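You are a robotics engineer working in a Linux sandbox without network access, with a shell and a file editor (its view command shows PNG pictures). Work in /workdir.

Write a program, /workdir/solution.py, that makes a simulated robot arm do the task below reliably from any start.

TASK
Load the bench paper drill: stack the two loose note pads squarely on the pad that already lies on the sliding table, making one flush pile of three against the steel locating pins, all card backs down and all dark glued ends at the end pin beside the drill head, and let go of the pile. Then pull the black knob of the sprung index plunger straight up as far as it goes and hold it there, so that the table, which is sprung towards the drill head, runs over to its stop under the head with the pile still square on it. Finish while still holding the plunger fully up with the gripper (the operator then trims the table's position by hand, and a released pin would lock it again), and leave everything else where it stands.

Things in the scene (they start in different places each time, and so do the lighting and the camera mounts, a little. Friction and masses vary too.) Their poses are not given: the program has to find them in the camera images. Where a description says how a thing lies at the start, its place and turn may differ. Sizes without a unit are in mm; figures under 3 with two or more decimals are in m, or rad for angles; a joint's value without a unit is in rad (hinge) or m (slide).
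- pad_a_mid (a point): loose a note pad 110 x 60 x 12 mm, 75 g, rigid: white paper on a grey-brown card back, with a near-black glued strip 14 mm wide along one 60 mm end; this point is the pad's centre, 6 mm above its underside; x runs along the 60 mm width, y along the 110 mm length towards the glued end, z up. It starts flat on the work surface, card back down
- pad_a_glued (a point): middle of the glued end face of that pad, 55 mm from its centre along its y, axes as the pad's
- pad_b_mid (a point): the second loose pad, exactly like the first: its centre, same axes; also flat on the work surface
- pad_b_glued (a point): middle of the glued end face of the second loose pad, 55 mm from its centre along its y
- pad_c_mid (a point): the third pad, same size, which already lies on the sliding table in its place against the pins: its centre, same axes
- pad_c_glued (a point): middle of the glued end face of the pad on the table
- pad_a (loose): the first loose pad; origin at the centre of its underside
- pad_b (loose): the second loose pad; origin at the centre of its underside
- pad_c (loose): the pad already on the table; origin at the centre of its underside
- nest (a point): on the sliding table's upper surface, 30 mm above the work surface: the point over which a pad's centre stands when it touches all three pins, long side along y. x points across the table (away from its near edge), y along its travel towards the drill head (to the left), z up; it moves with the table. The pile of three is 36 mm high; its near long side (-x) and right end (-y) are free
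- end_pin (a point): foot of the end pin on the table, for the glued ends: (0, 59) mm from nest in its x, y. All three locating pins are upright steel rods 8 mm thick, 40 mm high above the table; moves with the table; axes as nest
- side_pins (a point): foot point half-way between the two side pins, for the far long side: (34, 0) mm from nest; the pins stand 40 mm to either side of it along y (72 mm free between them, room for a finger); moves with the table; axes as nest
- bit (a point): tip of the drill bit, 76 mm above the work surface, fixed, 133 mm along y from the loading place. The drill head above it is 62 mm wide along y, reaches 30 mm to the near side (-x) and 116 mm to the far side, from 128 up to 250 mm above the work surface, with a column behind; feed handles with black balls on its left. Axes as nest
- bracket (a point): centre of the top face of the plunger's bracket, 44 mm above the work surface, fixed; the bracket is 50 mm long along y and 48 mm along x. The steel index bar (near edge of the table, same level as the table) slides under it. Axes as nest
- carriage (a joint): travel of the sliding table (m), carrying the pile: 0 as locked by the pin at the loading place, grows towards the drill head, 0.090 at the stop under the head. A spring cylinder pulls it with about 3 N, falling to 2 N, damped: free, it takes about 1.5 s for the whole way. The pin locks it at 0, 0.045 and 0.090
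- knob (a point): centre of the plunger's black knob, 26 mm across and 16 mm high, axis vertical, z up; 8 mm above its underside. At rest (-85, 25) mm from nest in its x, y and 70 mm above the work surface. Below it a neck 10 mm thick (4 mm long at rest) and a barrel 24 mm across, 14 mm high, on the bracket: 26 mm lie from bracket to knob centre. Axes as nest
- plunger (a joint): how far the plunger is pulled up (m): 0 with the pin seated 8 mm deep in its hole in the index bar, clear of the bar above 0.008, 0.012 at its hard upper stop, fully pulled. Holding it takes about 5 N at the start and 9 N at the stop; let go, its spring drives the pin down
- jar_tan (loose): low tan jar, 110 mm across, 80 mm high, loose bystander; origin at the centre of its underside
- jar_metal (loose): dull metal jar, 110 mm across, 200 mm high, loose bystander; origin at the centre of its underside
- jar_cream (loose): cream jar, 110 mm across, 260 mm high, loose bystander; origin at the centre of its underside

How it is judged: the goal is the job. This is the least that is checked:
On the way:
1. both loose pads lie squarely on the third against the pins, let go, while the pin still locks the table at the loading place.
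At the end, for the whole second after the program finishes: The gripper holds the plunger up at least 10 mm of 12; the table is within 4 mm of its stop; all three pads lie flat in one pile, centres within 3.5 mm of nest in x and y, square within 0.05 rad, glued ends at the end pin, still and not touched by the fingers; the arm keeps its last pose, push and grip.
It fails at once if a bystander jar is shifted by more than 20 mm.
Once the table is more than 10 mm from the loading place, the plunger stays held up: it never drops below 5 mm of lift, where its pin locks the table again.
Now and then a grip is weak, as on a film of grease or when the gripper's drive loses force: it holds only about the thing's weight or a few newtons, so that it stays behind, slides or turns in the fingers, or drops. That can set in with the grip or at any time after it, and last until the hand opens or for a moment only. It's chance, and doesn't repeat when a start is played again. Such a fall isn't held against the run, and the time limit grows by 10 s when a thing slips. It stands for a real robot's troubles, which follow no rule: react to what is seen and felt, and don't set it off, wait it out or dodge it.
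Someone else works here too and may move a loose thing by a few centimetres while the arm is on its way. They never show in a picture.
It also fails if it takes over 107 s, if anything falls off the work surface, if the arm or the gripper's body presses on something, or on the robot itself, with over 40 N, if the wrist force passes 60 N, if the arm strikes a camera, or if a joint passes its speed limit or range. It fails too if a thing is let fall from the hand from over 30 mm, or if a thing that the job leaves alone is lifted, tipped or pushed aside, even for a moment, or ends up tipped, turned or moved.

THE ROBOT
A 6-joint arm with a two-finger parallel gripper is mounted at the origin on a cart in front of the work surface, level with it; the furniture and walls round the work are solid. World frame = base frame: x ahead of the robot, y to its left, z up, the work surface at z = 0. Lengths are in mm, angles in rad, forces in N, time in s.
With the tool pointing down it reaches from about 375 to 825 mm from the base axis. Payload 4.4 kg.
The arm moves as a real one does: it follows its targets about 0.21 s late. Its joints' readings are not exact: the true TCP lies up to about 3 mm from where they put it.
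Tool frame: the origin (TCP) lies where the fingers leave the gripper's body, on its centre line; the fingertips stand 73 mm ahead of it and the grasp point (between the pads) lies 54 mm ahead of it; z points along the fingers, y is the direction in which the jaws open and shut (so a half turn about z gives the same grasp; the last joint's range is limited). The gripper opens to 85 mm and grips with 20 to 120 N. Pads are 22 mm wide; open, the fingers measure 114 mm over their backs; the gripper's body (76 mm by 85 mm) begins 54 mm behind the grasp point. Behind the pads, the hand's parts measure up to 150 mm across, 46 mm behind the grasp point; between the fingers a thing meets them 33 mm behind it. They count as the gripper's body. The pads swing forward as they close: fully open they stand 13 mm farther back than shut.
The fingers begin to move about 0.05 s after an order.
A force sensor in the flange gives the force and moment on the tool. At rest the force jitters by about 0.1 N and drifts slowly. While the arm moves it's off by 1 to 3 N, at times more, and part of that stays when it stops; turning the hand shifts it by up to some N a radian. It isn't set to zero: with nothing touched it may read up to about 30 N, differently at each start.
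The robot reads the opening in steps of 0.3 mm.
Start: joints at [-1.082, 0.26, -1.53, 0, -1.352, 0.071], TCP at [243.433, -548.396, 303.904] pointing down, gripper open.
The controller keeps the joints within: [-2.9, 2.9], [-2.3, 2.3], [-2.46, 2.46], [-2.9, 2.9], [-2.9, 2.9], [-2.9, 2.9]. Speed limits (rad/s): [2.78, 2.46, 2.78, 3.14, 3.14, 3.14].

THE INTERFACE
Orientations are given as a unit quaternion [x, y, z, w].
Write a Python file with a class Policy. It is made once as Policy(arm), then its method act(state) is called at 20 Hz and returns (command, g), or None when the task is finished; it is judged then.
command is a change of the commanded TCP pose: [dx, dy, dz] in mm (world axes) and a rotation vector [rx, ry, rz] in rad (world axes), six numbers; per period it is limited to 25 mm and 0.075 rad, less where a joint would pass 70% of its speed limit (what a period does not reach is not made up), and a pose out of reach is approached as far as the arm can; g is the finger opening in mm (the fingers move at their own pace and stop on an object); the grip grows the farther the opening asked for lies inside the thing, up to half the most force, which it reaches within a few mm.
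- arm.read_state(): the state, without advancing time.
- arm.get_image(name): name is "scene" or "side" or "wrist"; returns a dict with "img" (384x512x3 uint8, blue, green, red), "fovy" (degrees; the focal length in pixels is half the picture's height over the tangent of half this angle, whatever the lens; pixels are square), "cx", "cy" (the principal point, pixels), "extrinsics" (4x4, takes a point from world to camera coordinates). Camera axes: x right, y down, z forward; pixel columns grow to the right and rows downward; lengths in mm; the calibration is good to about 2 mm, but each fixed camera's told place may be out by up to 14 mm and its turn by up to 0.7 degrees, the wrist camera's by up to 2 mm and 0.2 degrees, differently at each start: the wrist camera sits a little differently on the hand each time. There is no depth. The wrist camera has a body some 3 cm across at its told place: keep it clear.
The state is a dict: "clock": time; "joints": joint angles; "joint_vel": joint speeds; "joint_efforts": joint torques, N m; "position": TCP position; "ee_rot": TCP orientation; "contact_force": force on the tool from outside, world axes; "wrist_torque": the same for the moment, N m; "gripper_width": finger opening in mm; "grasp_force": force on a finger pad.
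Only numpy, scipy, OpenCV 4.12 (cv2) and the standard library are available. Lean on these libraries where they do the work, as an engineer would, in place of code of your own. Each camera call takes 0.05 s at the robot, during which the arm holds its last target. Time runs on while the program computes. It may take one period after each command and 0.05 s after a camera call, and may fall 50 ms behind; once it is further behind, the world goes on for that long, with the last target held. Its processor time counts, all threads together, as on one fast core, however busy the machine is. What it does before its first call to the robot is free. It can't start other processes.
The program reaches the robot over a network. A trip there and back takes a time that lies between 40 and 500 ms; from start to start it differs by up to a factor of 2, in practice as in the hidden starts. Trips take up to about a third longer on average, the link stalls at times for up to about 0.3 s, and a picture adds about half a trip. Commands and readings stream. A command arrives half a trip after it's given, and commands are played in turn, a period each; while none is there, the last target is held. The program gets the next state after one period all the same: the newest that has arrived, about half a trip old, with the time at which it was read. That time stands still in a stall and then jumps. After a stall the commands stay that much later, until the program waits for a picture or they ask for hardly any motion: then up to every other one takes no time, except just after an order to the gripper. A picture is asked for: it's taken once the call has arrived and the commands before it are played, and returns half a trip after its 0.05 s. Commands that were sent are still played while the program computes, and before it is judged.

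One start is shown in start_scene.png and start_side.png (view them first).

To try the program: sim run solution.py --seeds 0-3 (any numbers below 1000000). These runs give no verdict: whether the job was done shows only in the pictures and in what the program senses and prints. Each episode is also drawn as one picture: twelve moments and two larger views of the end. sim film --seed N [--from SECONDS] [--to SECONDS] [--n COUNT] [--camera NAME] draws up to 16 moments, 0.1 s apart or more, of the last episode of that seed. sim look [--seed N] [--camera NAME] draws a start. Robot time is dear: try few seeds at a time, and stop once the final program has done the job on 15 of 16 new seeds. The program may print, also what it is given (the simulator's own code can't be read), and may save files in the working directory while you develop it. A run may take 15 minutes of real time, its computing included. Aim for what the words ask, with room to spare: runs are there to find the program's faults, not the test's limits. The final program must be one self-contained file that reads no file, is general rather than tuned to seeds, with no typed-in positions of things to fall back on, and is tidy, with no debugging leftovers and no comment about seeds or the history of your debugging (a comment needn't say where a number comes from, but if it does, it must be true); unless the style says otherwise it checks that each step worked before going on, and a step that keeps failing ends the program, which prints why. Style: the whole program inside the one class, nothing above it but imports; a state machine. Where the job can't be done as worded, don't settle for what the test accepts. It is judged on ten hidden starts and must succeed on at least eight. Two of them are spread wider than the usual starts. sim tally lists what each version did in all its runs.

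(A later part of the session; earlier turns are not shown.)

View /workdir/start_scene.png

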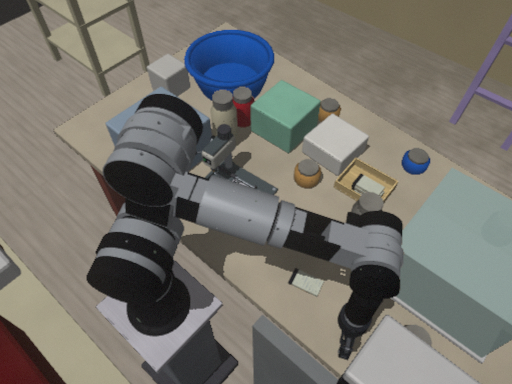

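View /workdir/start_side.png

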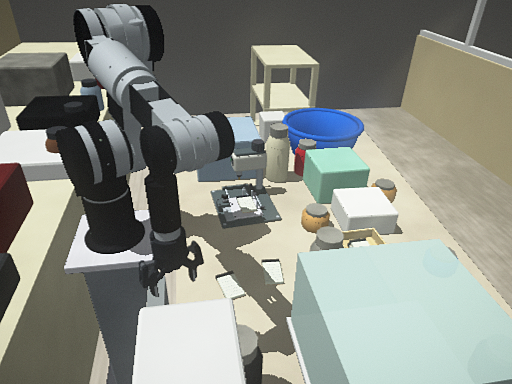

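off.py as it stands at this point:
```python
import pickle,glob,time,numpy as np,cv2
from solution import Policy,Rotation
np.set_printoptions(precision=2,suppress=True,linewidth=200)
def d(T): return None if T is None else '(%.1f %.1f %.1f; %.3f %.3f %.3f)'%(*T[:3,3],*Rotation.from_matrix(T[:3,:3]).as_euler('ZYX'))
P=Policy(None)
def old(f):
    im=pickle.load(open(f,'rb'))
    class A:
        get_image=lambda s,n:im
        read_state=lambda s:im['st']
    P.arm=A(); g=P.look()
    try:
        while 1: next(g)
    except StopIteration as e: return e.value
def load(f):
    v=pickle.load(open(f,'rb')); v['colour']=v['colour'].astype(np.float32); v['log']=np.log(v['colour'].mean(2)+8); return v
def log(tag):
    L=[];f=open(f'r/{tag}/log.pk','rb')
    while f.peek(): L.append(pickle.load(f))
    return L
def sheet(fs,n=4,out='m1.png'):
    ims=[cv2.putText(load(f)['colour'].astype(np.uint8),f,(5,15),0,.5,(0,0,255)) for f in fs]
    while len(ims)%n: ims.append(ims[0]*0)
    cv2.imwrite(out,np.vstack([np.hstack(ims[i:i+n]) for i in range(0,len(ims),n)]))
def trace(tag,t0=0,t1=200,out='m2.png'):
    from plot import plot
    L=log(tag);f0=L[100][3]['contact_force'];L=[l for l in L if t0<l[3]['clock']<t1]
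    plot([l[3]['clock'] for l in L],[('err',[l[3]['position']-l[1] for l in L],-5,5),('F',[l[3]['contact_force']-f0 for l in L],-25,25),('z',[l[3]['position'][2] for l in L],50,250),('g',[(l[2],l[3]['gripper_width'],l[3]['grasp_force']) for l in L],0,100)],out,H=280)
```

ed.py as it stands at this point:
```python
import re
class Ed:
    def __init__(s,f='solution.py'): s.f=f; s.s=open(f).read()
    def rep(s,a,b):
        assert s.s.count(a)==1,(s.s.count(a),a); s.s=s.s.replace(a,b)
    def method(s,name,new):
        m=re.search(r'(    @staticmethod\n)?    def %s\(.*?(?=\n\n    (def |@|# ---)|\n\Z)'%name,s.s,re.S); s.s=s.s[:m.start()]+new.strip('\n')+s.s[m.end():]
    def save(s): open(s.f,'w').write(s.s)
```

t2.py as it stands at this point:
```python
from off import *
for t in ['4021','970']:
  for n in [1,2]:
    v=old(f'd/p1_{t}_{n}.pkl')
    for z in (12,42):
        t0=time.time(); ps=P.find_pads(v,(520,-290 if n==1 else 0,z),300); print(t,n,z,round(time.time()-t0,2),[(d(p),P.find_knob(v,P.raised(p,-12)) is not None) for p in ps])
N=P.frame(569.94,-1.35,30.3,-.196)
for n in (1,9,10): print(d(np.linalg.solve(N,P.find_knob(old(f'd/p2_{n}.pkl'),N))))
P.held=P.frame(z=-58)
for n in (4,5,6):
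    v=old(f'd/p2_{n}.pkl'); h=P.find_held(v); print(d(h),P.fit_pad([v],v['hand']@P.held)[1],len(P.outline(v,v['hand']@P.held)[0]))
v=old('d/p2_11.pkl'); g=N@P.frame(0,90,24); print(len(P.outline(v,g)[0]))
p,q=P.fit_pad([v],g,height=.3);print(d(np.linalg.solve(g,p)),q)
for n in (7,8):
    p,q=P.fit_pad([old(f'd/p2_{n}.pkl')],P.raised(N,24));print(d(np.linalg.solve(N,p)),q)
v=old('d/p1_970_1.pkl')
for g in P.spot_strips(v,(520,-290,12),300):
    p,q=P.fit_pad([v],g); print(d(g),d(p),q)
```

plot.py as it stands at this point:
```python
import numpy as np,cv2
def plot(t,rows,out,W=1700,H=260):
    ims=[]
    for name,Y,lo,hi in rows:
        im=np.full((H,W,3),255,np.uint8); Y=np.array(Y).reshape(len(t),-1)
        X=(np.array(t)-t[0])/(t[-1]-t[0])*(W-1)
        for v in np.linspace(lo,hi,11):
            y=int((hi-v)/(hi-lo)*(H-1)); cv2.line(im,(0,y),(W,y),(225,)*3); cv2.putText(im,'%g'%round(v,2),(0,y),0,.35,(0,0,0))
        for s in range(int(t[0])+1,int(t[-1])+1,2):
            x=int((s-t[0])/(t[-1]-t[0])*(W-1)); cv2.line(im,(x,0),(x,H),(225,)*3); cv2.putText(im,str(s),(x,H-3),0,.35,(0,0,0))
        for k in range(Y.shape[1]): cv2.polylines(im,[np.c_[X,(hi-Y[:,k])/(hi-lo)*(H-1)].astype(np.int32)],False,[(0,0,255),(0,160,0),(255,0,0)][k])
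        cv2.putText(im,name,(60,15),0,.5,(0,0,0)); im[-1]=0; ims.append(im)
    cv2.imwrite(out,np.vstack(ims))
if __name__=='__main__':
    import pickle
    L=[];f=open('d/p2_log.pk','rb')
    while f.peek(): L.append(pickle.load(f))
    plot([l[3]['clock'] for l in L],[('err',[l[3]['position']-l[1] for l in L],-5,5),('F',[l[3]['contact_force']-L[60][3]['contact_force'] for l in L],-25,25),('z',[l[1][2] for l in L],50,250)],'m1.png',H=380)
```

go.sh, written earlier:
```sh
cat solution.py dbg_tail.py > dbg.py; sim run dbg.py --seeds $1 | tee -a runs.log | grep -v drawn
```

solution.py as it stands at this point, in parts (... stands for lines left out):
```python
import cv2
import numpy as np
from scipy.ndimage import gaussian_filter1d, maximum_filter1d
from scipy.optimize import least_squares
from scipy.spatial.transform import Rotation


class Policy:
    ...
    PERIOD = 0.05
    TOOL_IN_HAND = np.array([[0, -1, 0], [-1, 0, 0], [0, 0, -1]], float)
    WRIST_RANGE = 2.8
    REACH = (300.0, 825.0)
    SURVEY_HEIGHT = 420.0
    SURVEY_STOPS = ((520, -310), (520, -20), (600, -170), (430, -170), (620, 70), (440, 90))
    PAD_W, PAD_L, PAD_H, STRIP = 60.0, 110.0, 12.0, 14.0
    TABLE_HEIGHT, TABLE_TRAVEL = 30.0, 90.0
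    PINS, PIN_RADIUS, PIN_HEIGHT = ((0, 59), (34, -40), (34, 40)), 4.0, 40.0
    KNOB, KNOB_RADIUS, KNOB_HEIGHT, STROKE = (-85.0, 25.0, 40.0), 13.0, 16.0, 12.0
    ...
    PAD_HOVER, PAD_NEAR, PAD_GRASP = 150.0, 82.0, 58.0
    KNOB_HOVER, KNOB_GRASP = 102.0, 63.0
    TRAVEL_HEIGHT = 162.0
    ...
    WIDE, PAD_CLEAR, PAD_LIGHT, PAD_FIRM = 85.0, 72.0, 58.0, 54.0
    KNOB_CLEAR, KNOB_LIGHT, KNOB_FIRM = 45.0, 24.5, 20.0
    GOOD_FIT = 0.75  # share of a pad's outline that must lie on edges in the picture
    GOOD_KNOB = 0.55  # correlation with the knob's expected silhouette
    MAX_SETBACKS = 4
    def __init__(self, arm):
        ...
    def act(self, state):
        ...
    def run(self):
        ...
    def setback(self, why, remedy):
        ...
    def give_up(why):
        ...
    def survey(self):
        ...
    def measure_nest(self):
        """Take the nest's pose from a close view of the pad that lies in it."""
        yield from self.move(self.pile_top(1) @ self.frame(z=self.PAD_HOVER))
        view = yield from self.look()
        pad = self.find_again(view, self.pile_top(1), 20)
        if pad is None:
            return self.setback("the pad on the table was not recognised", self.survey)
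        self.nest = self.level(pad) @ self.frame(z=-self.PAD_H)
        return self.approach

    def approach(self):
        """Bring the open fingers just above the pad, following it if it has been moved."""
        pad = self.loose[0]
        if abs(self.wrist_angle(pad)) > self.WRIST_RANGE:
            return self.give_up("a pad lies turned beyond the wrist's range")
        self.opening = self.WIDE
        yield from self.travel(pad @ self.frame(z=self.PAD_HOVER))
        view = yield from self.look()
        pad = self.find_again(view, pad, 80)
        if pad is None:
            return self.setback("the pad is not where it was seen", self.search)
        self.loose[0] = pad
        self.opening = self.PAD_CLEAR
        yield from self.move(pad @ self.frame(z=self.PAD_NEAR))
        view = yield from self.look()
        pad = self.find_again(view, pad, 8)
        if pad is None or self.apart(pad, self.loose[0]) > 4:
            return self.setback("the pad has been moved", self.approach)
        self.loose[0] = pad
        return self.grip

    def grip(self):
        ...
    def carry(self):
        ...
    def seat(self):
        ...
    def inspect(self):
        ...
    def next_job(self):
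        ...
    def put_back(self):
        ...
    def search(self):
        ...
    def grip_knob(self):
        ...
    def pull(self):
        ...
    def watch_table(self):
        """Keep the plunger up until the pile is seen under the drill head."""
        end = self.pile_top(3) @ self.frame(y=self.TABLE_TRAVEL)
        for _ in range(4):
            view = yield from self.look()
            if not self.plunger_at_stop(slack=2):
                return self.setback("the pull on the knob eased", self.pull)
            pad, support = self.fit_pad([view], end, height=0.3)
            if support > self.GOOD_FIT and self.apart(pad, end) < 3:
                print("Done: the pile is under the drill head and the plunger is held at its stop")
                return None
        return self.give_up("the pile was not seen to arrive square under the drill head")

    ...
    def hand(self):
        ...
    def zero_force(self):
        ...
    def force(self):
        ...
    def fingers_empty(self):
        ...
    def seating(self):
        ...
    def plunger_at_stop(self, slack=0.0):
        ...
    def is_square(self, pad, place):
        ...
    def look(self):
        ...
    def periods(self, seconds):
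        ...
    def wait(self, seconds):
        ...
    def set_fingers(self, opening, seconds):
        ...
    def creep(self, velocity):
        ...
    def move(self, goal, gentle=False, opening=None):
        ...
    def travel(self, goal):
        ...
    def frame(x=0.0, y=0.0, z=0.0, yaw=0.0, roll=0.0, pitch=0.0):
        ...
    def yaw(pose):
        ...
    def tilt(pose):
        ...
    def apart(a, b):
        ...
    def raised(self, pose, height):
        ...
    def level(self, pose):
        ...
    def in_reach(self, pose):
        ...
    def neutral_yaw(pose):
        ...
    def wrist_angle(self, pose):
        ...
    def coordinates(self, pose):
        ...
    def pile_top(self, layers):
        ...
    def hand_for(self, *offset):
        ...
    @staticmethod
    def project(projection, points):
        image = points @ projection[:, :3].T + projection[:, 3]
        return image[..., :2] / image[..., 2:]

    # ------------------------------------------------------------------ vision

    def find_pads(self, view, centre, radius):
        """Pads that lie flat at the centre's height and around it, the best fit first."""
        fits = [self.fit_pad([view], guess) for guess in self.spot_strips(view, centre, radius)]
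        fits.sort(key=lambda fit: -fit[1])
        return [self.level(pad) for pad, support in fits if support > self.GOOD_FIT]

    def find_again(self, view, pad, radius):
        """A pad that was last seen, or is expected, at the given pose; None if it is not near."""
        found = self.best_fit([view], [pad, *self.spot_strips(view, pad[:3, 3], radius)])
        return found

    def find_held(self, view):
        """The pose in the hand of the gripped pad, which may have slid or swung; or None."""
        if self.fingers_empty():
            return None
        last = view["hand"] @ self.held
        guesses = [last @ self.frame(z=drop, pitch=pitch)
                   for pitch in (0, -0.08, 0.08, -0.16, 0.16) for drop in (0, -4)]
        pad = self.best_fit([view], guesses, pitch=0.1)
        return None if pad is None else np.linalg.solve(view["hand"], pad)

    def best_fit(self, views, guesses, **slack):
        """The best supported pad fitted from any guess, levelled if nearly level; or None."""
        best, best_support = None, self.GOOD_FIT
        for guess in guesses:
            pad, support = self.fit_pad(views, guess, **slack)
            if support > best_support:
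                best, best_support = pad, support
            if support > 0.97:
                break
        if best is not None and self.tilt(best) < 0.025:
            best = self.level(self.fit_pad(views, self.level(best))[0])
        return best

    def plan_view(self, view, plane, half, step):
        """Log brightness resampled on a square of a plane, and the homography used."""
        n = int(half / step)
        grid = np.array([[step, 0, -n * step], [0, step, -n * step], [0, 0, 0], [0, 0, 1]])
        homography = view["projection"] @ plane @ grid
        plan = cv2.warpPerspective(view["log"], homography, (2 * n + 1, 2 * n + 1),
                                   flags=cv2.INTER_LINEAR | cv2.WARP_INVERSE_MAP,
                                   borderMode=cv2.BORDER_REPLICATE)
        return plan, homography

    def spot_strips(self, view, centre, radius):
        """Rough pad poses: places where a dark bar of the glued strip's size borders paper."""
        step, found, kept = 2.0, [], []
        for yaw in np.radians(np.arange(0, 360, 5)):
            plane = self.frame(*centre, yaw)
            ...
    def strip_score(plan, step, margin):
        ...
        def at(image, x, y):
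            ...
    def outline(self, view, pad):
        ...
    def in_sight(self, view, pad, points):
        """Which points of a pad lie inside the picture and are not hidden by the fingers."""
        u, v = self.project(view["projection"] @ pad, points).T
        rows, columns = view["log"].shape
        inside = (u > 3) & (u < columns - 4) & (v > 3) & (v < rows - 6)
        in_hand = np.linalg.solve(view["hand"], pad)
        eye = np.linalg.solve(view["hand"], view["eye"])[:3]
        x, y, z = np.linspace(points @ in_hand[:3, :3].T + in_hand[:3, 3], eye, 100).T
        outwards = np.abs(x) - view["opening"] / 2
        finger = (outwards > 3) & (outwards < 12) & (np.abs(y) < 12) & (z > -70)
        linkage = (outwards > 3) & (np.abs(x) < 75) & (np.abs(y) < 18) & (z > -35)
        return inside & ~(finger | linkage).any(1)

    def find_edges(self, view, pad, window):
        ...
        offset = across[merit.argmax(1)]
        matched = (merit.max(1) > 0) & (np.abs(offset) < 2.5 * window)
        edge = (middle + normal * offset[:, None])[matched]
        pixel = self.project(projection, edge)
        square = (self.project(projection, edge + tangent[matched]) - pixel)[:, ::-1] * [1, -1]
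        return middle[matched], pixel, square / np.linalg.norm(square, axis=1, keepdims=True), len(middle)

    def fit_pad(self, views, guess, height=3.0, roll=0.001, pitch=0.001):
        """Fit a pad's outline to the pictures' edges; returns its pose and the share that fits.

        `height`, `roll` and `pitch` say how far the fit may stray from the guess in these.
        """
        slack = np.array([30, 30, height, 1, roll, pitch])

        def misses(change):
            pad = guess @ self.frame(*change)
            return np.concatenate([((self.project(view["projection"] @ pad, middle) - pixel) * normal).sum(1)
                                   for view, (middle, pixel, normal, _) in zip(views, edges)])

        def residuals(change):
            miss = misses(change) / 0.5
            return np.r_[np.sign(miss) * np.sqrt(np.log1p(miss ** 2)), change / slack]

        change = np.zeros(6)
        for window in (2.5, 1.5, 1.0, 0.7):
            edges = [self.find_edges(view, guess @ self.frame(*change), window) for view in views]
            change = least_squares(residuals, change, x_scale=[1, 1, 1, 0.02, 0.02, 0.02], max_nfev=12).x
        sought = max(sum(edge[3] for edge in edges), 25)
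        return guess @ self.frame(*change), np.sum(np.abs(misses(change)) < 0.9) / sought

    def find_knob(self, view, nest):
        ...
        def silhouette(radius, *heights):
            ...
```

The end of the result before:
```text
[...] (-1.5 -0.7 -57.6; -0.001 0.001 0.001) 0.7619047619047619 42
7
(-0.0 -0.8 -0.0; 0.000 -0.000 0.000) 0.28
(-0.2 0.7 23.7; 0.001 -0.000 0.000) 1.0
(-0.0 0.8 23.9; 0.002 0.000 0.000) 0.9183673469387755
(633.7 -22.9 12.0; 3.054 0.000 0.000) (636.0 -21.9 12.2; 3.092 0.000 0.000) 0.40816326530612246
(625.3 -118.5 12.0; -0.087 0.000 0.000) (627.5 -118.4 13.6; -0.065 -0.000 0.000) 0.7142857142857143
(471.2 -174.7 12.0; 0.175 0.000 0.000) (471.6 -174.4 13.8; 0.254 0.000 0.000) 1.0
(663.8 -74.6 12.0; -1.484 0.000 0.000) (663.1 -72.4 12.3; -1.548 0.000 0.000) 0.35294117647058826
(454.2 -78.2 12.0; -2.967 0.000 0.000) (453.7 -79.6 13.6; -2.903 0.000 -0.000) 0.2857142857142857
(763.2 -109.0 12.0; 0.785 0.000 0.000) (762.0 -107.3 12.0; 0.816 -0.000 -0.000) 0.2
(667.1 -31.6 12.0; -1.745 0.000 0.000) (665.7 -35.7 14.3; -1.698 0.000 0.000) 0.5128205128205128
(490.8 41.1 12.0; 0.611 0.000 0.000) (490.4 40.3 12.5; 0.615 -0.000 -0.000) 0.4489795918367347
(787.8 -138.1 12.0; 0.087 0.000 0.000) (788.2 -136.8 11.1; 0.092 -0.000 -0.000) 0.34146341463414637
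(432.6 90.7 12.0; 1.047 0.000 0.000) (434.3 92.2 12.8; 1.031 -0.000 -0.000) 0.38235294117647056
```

```bash
cd /workdir; cat >> off.py <<'E'
def draw(v,pad,k=1.6):
    im=cv2.resize((255*(v['colour']/255)**.7).astype(np.uint8),None,fx=k,fy=k,interpolation=cv2.INTER_CUBIC)
    Pm=v['projection']@pad; pt=lambda p:tuple(np.rint((p+.5)*k-.5).astype(int))
    for p in P.project(Pm,P.outline(v,pad)[0]): cv2.circle(im,pt(p),2,(255,0,0),-1)
    m,px,n,_=P.find_edges(v,pad,.7); r=((P.project(Pm,m)-px)*n).sum(1)
    for p,x in zip(P.project(Pm,m),r): cv2.circle(im,pt(p),2,(0,255,0) if abs(x)<.9 else (0,0,255),-1)
    return im
E
cat > t3.py <<'E'
from off import *
o=[];P.held=P.frame(z=-58)
for n in (4,5,6):
    v=old(f'd/p2_{n}.pkl'); p=v['hand']@P.find_held(v); o.append(draw(v,p))
    m,px,nn,_=P.find_edges(v,p,.7); r=((P.project(v['projection']@p,m)-px)*nn).sum(1)
    for nm,s in (('free',m[:,1]==-55),('strip',m[:,1]==41),('-x',m[:,0]==-30),('+x',m[:,0]==30)): print(n,nm,r[s])
    p,q=P.fit_pad([v],p,pitch=.1,roll=.1);print(d(np.linalg.solve(v['hand'],p)),q)
N=P.frame(569.94,-1.35,30.3,-.196)
v=old('d/p2_11.pkl'); o.append(draw(v,N@P.frame(0,90,24)))
cv2.imwrite('m1.png',np.vstack([np.hstack(o[:2]),np.hstack(o[2:])]))
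E
python3 t3.py
```

View /workdir/m1.png

```text
4 free [0. 0. 0. 0. 0. 0. 0.]
4 strip [0. 0. 0. 0. 0. 0. 0.]
4 -x [ 0.    0.    0.    0.    0.    2.49  2.45 -0.48 -1.89  0.47 -0.46 -2.24  0.   -3.11]
4 +x [ 0.    0.    0.    0.    0.   -1.99  0.   -0.48  0.    0.46  0.   -0.45 -0.45 -0.44]
(-1.0 0.2 -56.9; -0.001 -0.001 0.004) 0.8571428571428571
5 free [-0.55  0.    0.    0.    0.    0.    0.  ]
5 strip [0.   0.   0.   0.   0.   0.   0.36]
5 -x [ 0.    0.    0.    0.    0.    2.49 -0.49  2.4   0.94  0.    0.   -2.68  2.23 -2.66]
5 +x [ 0.    0.    0.    0.    0.51 -2.48  0.    0.48  0.94  0.46  0.46 -0.45  0.   -0.44]
(-0.8 0.3 -57.3; -0.001 0.000 0.006) 0.8333333333333334
6 free [0. 0. 0. 0. 0. 0. 0.]
6 strip [0. 0. 0. 0. 0. 0. 0.]
6 -x [ 0.    0.    0.    0.    0.    2.49  2.45 -0.96  0.    0.   -0.46  3.13  2.68 -3.11]
6 +x [ 0.    0.    0.   -0.52  0.   -1.99  2.93  0.    0.94  0.46  0.46 -0.45 -0.44 -0.44]
(-1.4 -0.7 -57.6; -0.002 0.000 0.001) 0.7619047619047619
```

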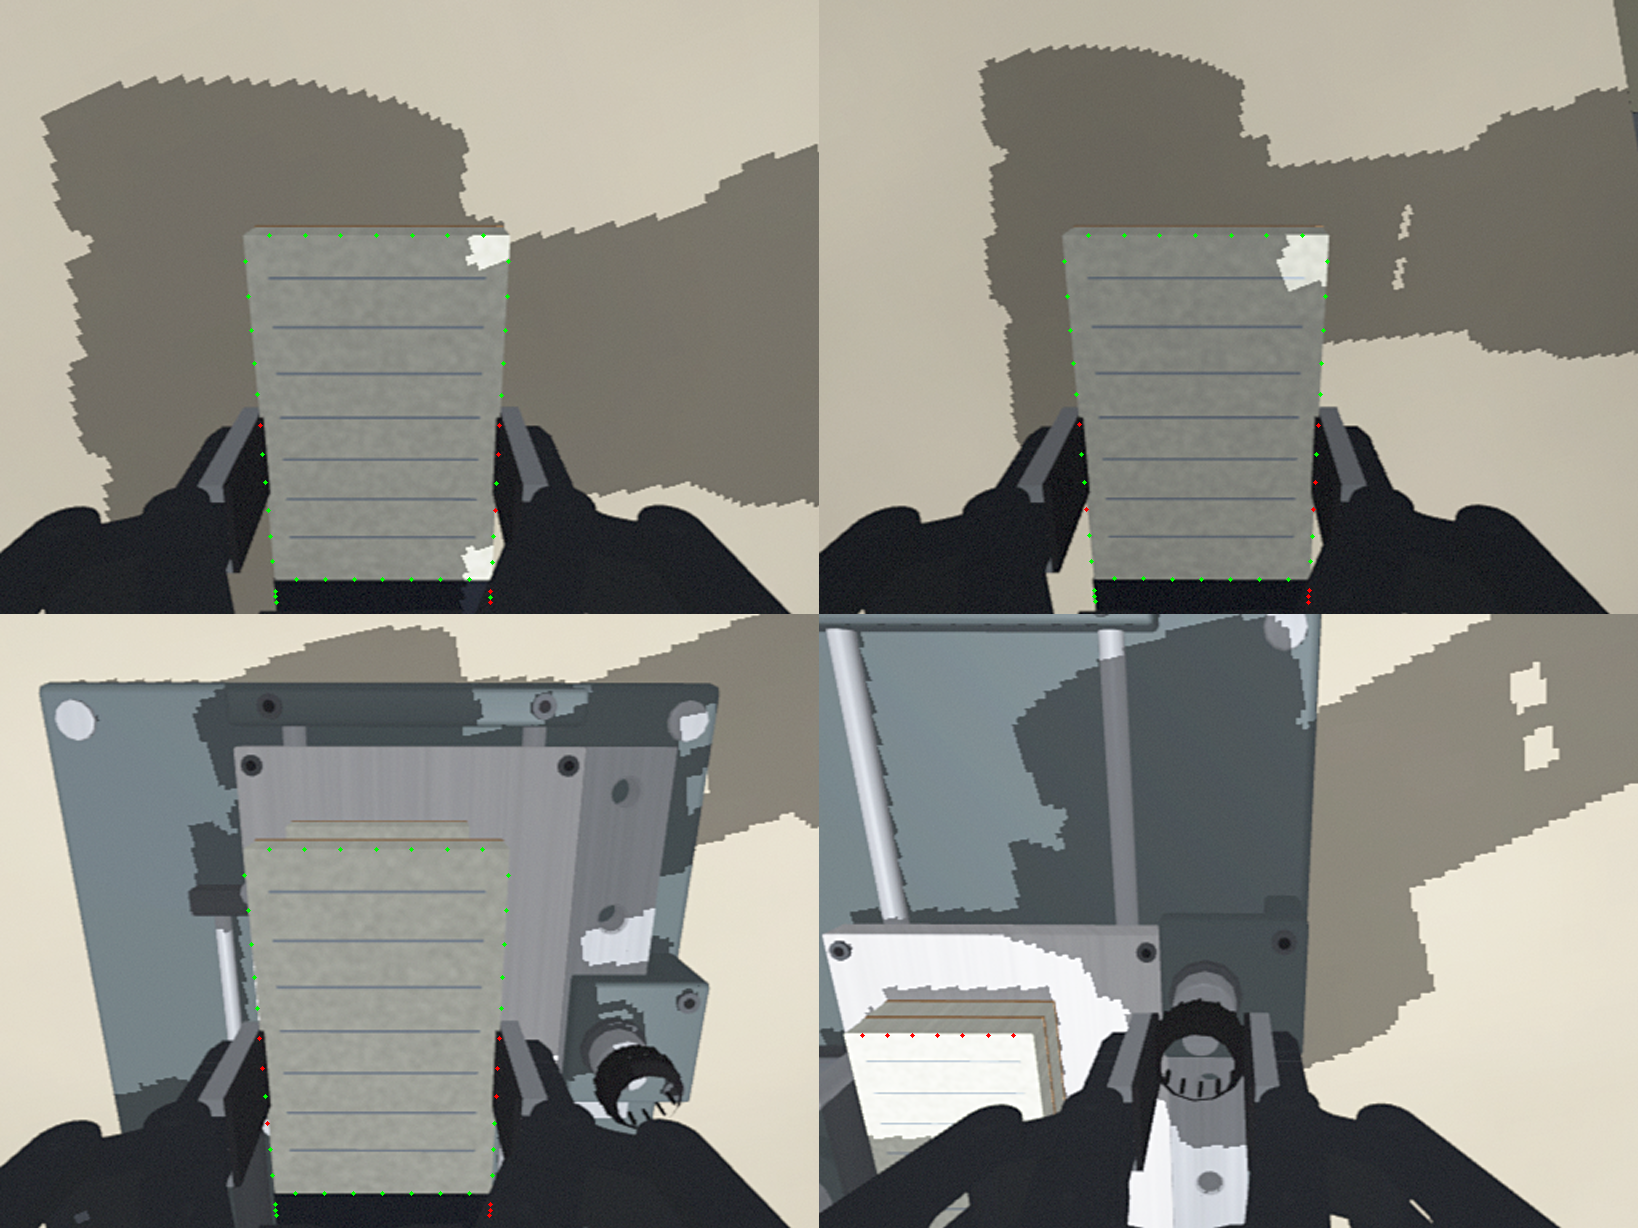

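```bash
cd /workdir; python3 - <<'E'
from ed import Ed
e=Ed()
e.rep('''finger = (outwards > 3) & (outwards < 12) & (np.abs(y) < 12) & (z > -70)''','''finger = (outwards > 0) & (outwards < 12) & (np.abs(y) < 14) & (z > -70)''')
e.rep('''linkage = (outwards > 3) & (np.abs(x) < 75) & (np.abs(y) < 18) & (z > -35)''','''linkage = (outwards > 0) & (outwards < 35) & (np.abs(y) < 19) & (z > -35) & (z < 5)''')
e.rep('height=3.0, roll=0.001, pitch=0.001):','height=3.0, roll=0.002, pitch=0.002, fewest=25):')
e.rep('edges), 25)','edges), fewest)')
e.rep('''from the guess in these.
''','''from the guess in these.
        The share counts at least `fewest` pieces, so a mostly hidden pad cannot fit well.
''')
e.method('find_pads','''
    def find_pads(self, view, centre, radius):
        """Pads that lie flat at the centre's height and around it."""
        fits = [self.best_fit([view], [guess]) for guess in self.spot_strips(view, centre, radius)]
        return [pad for pad in fits if pad is not None]
''')
e.method('find_again','''
    def find_again(self, view, pad, radius):
        """A pad that was last seen, or is expected, at the given pose; None if it is not near."""
        return self.best_fit([view], [pad, *self.spot_strips(view, pad[:3, 3], radius)])
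''')
e.method('best_fit','''
    def best_fit(self, views, guesses, **slack):
        """The best supported pad fitted from any guess, levelled if nearly level; or None."""
        best, best_support = None, 0.0

        def restarts():
            # A near miss has usually caught on a shadow's edge beside the true one.
            for shift in ((2, 0, 0), (-2, 0, 0), (0, 0, 3), (0, 0, -3)):
                if 0.55 < best_support < 0.9:
                    yield best @ self.frame(*shift)

        for guess in chain(guesses, restarts()):
            pad, support = self.fit_pad(views, guess, **slack)
            if support > best_support:
                best, best_support = pad, support
            if support > 0.95:
                break
        if best_support < self.GOOD_FIT:
            return None
        if self.tilt(best) < 0.025:
            return self.level(self.fit_pad(views, self.level(best))[0])
        return best
''')
e.rep('import cv2\n','from itertools import chain\n\nimport cv2\n')
e.rep('''        for _ in range(4):
            view''','''        for _ in range(4):
            yield from self.wait(0.4)
            view''')
e.rep('end, height=0.3)','end, height=0.3, fewest=8)')
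e.save()
E
python3 t2.py | head -18; bash go.sh 0-1
```

```text
4021 1 12 0.63 [('(404.7 -218.8 15.8; -0.383 0.000 0.000)', False), ('(611.1 -300.5 14.4; -0.270 0.000 0.000)', False)]
4021 1 42 0.82 [('(404.8 -219.0 16.2; -0.383 0.000 0.000)', False), ('(611.0 -300.6 14.5; -0.270 0.000 0.000)', False), ('(572.5 -1.6 43.5; -0.192 0.000 0.000)', True)]
4021 2 12 0.63 [('(570.8 -0.9 41.1; -0.195 0.000 0.000)', True)]
4021 2 42 0.47 [('(570.6 -1.2 42.1; -0.194 0.000 0.000)', True)]
970 1 12 0.58 [('(630.8 -118.6 13.6; -0.053 0.000 0.000)', False), ('(471.7 -174.5 14.1; 0.254 0.000 0.000)', False)]
970 1 42 0.66 [('(623.1 -133.3 37.4; -0.056 0.000 0.000)', False), ('(471.8 -175.2 15.6; 0.254 0.000 0.000)', False)]
970 2 12 0.85 [('(554.7 96.7 1.0; 0.165 0.000 0.000)', True), ('(628.6 -117.9 13.8; -0.054 0.000 0.000)', False), ('(469.0 -174.1 13.3; 0.249 0.000 0.000)', False)]
970 2 42 0.88 [('(556.5 78.3 42.7; 0.173 0.000 0.000)', True), ('(619.9 -118.2 41.3; -0.058 0.000 0.000)', False), ('(471.6 -172.4 26.1; 0.261 0.000 0.000)', False)]
(-84.2 26.5 40.0; -0.000 0.000 0.000)
(-84.5 26.5 40.0; -0.000 0.000 0.000)
(-84.2 26.7 40.0; -0.000 0.000 0.000)
(-1.0 0.2 -56.9; -0.001 0.001 0.001) 0.9142857142857143 36
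(-0.9 0.2 -57.1; -0.002 -0.001 0.001) 0.9142857142857143 35
(-1.8 -2.4 -56.9; 0.005 -0.000 0.027) 0.8421052631578947 35
12
(-0.3 -0.8 -0.0; 0.001 0.000 0.000) 0.48
(-0.2 0.7 23.7; 0.001 -0.000 0.000) 1.0
(-0.0 0.8 23.9; 0.001 0.000 0.001) 0.9183673469387755
seed 0: ran (71.56 s, 4.24 s of it while the program computed)
  peaks (forces smoothed over 0.04 s; joint_speed as a share of its limit): {'wrist_N': 58.57, 'joint_speed': 0.3}
  printed:
    TAG r/4021
    0.0 survey | #0 q1.00/2 q1.00/2 q0.37/1 q0.24/1 q0.26/1 q0.31/1 q0.26/1 q0.00/1 q0.22/1 q0.49/1 q0.83/6 q1.00/3 q0.25/1 q0.12/1 q0.22/1 q0.28/1 q0.39/1 q0.29/1 q0.86/6 q0.00/1 #1 q0.98/6 q0.45/1 q0.72/5 q0.12/1 q0.00/1 q0.16/1 q0.32/1 q0.47/1 q0.00/1 q0.00/1 q0.98/2 q0.43/1 q0.11/1 q0.04/1 q0.52/1 q0.16/1 q0.53/1 q0.00/1 q0.00/1 q0.04/1 knob [-85.    26.75] nest (570.8 -1.4 30.5; -0.193 0.000 0.000) ['(404.8 -218.8 15.4; -0.382 0.000 0.000)', '(611.1 -300.9 15.3; -0.266 0.000 0.000)']
    6.6 measure_nest | #2 q1.00/2 
    10.2 approach | #3 q1.00/2 #4 q1.00/2 (403.2 -218.4 12.6; -0.382 0.000 0.000)
    14.8 grip | #5 q0.91/11 held (-0.3 0.3 -59.9; -0.001 -0.000 0.001)
    18.3 carry | #6 q0.94/13 held (-1.0 0.1 -59.6; -0.002 0.001 0.001)
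    22.1 seat | gap,push [-0.41 -0.95  0.19] [5.83 1.31 1.67] 
    30.1 inspect | #7 q1.00/2 off (0.3 0.4 -0.3; -0.000 0.000 0.000) 
    31.9 approach | #8 q0.98/2 #9 q1.00/2 (611.8 -299.4 11.9; -0.269 0.000 0.000)
    36.6 grip | #10 q0.92/11 held (-0.5 0.1 -58.3; -0.002 0.000 0.001)
    40.1 carry | #11 q0.92/11 held (-0.6 -0.4 -58.1; -0.001 -0.001 0.001)
    43.9 seat | gap,push [-0.97 -2.94  0.13] [8.84 0.89 1.7 ] 
    52.8 inspect | #12 q0.94/3 off (0.5 0.8 -1.3; -0.004 0.000 0.000) 
    54.5 grip_knob | #13 knob [-84.5   26.25] 
    59.5 pull | lift 12.5 [  6.2   -4.59 -16.07]
    68.7 watch_table | #14 (-0.9 88.5 36.0; -0.004 0.000 0.000) q1.00 Done: the pile is under the drill head and the plunger is held at its stop
    lift 12.6 [ 10.88  -2.85 -24.77]
seed 1: ran (30.23 s, 3.92 s of it while the program computed)
  peaks (forces smoothed over 0.04 s; joint_speed as a share of its limit): {'wrist_N': 47.87, 'joint_speed': 0.31}
  printed:
    TAG r/970
    0.0 survey | #0 q1.00/2 q0.35/1 q0.98/2 q0.64/5 q0.37/1 q0.20/1 q0.28/1 q0.35/1 q0.29/1 q0.16/1 q0.92/2 q0.31/1 q0.54/1 q0.98/4 q0.33/1 q0.16/1 q0.29/1 q0.58/5 q0.12/1 q0.32/1 #1 q0.78/6 q0.61/5 q1.00/2 q0.28/1 q0.49/1 q0.91/2 q0.31/1 q0.20/1 q0.33/1 q0.30/1 q0.96/2 q0.63/5 q0.78/6 q0.27/1 q0.94/6 q0.45/1 q0.35/1 q0.20/1 q0.29/1 q0.32/1 knob [-84.   26.5] nest (556.6 78.3 30.9; 0.176 0.000 0.000) ['(631.1 -118.5 13.4; -0.053 0.000 0.000)', '(471.8 -174.4 13.8; 0.256 0.000 0.000)']
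    6.7 measure_nest | #2 q0.98/2 
    10.8 approach | #3 q1.00/2 #4 q0.98/2 (630.1 -117.1 11.6; -0.054 0.000 0.000)
    15.2 grip | #5 q0.95/11 held (1.8 0.2 -60.0; -0.001 -0.001 0.001)
    18.6 carry | #6 q0.95/11 held (1.5 -0.6 -59.2; -0.000 -0.001 0.001)
    22.2 seat | gap,push [4.97 2.13 0.55] [ 0.94  1.81 28.2 ] 
    26.9 inspect | #7 q0.84/7 off (-5.5 -1.2 1.1; 0.003 0.000 0.000) 28.6 s: the pad does not lie square on the pile; trying again
    
    28.6 search | Giving up: lost
    (630.1 -117.1 11.6; -0.054 0.000 0.000)
2 run
```

```bash
cd /workdir; python3 -c "
from off import *
trace(4021,14,72,'m1.png');trace(970,14,30,'m2.png')"
```

View /workdir/m1.png

View /workdir/m2.png

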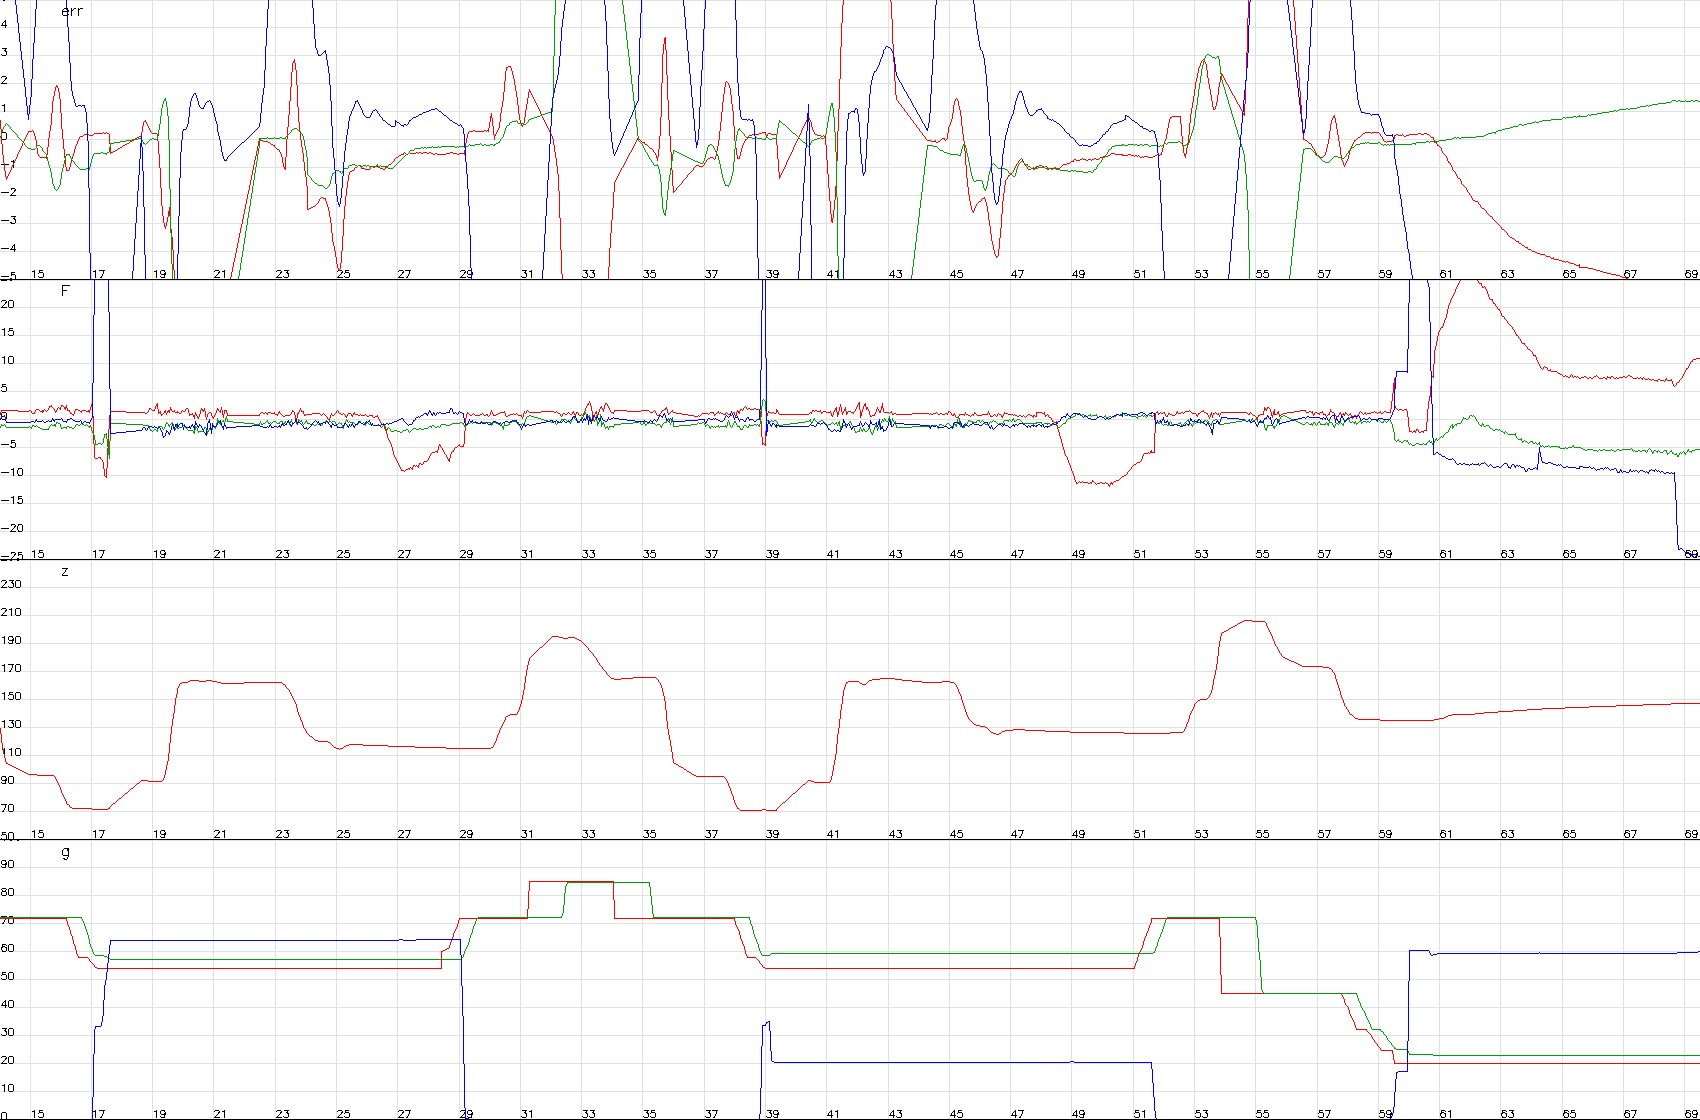

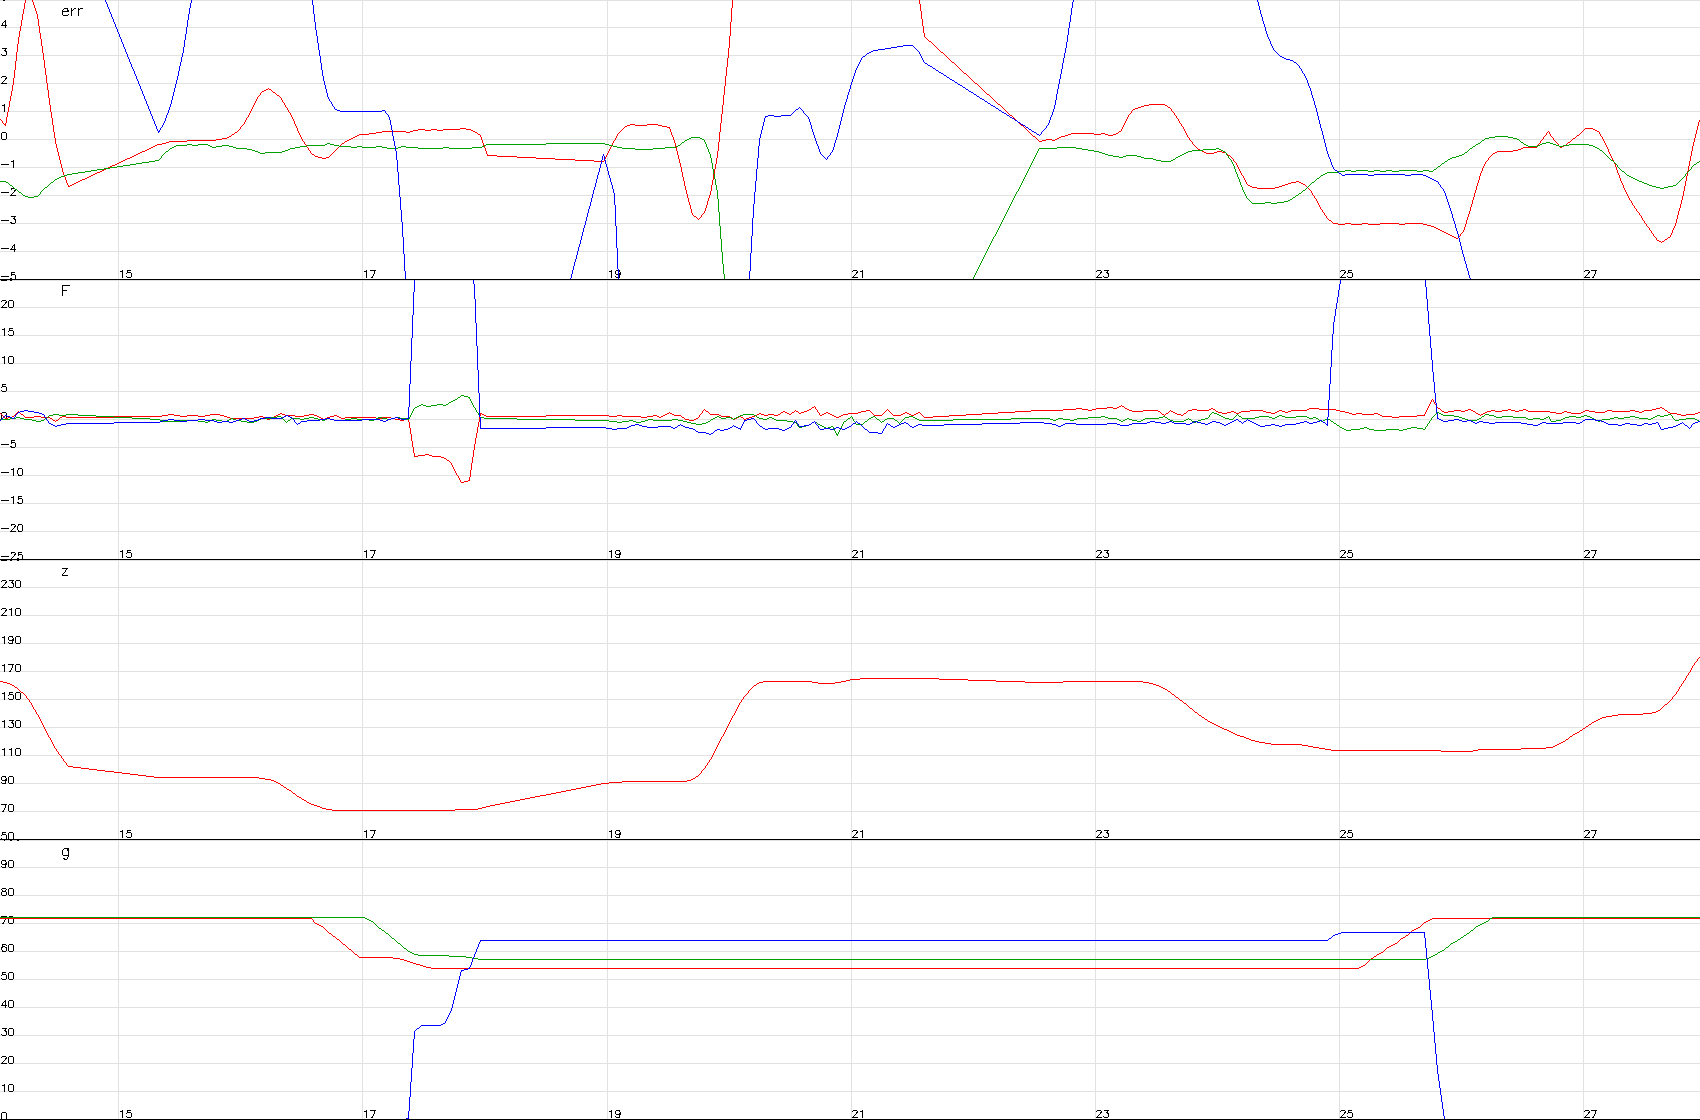

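```bash
cd /workdir; cat > kin.py <<'E'
from off import *
from plot import plot
import sys
L=log(sys.argv[1]); q=np.array([l[3]['joints'] for l in L]); p=np.array([l[3]['position'] for l in L]); c=np.array([l[1] for l in L]); t=np.array([l[3]['clock'] for l in L])
zt=np.array([Rotation.from_quat(l[3]['ee_rot']).as_matrix()[:,2] for l in L])
r=p[:,0]*np.cos(q[:,0])+p[:,1]*np.sin(q[:,0]); s=-p[:,0]*np.sin(q[:,0])+p[:,1]*np.cos(q[:,0])
a=q[:,1];b=q[:,1]-q[:,2];g=b-q[:,4]
A=np.c_[np.ones(len(a)),np.exp(1j*a),np.exp(1j*b),np.exp(1j*g)]
w=np.linalg.lstsq(A,p[:,2]+1j*r,rcond=None)[0]; print(w,np.abs(A@w-p[:,2]-1j*r).max(),s.mean(),s.std())
rc=np.sqrt(c[:,0]**2+c[:,1]**2-s.mean()**2); ac,bc=a.copy(),b.copy()
for _ in range(8):
    e=c[:,2]+1j*rc-(w[0]+w[1]*np.exp(1j*ac)+w[2]*np.exp(1j*bc)-w[3]); j1=1j*w[1]*np.exp(1j*ac); j2=1j*w[2]*np.exp(1j*bc)
    J=np.array([[j1.real,j2.real],[j1.imag,j2.imag]]).transpose(2,0,1); dq=np.linalg.solve(J,np.c_[e.real,e.imag][...,None])[...,0]; ac+=dq[:,0]; bc+=dq[:,1]
qc=np.c_[ac,ac-bc,bc-np.pi]; qa=q[:,[1,2,4]]; tau=np.array([l[3]['joint_efforts'] for l in L])[:,[1,2,4]]; F=np.array([l[3]['contact_force'] for l in L]);F-=F[100].copy()
o=[]
for t0,t1,k in eval(sys.argv[2]):
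    m=(t>t0)&(t<t1); i=np.flatnonzero(m)[0]
    plot(t[m],[(f'q{n} cmd/act mrad',1000*np.c_[qc[m,j]-qa[i,j],qa[m,j]-qa[i,j]],-k,k) for j,n in enumerate((2,3,5))]+[('tau',tau[m]-tau[i],-25,25),('F',F[m],-30,30)],'m1.png',W=850,H=230); o.append(cv2.imread('m1.png'))
cv2.imwrite('m1.png',np.hstack(o))
E
python3 kin.py 4021 "[(24.1,29.5,25),(58,69.5,40)]"
```

View /workdir/m1.png

```text
[345.2 -0.17j 375.82-0.04j 514.08-0.08j 292.77-0.28j] 0.09340347066741751 -43.04989824813786 0.1761106308062396
```

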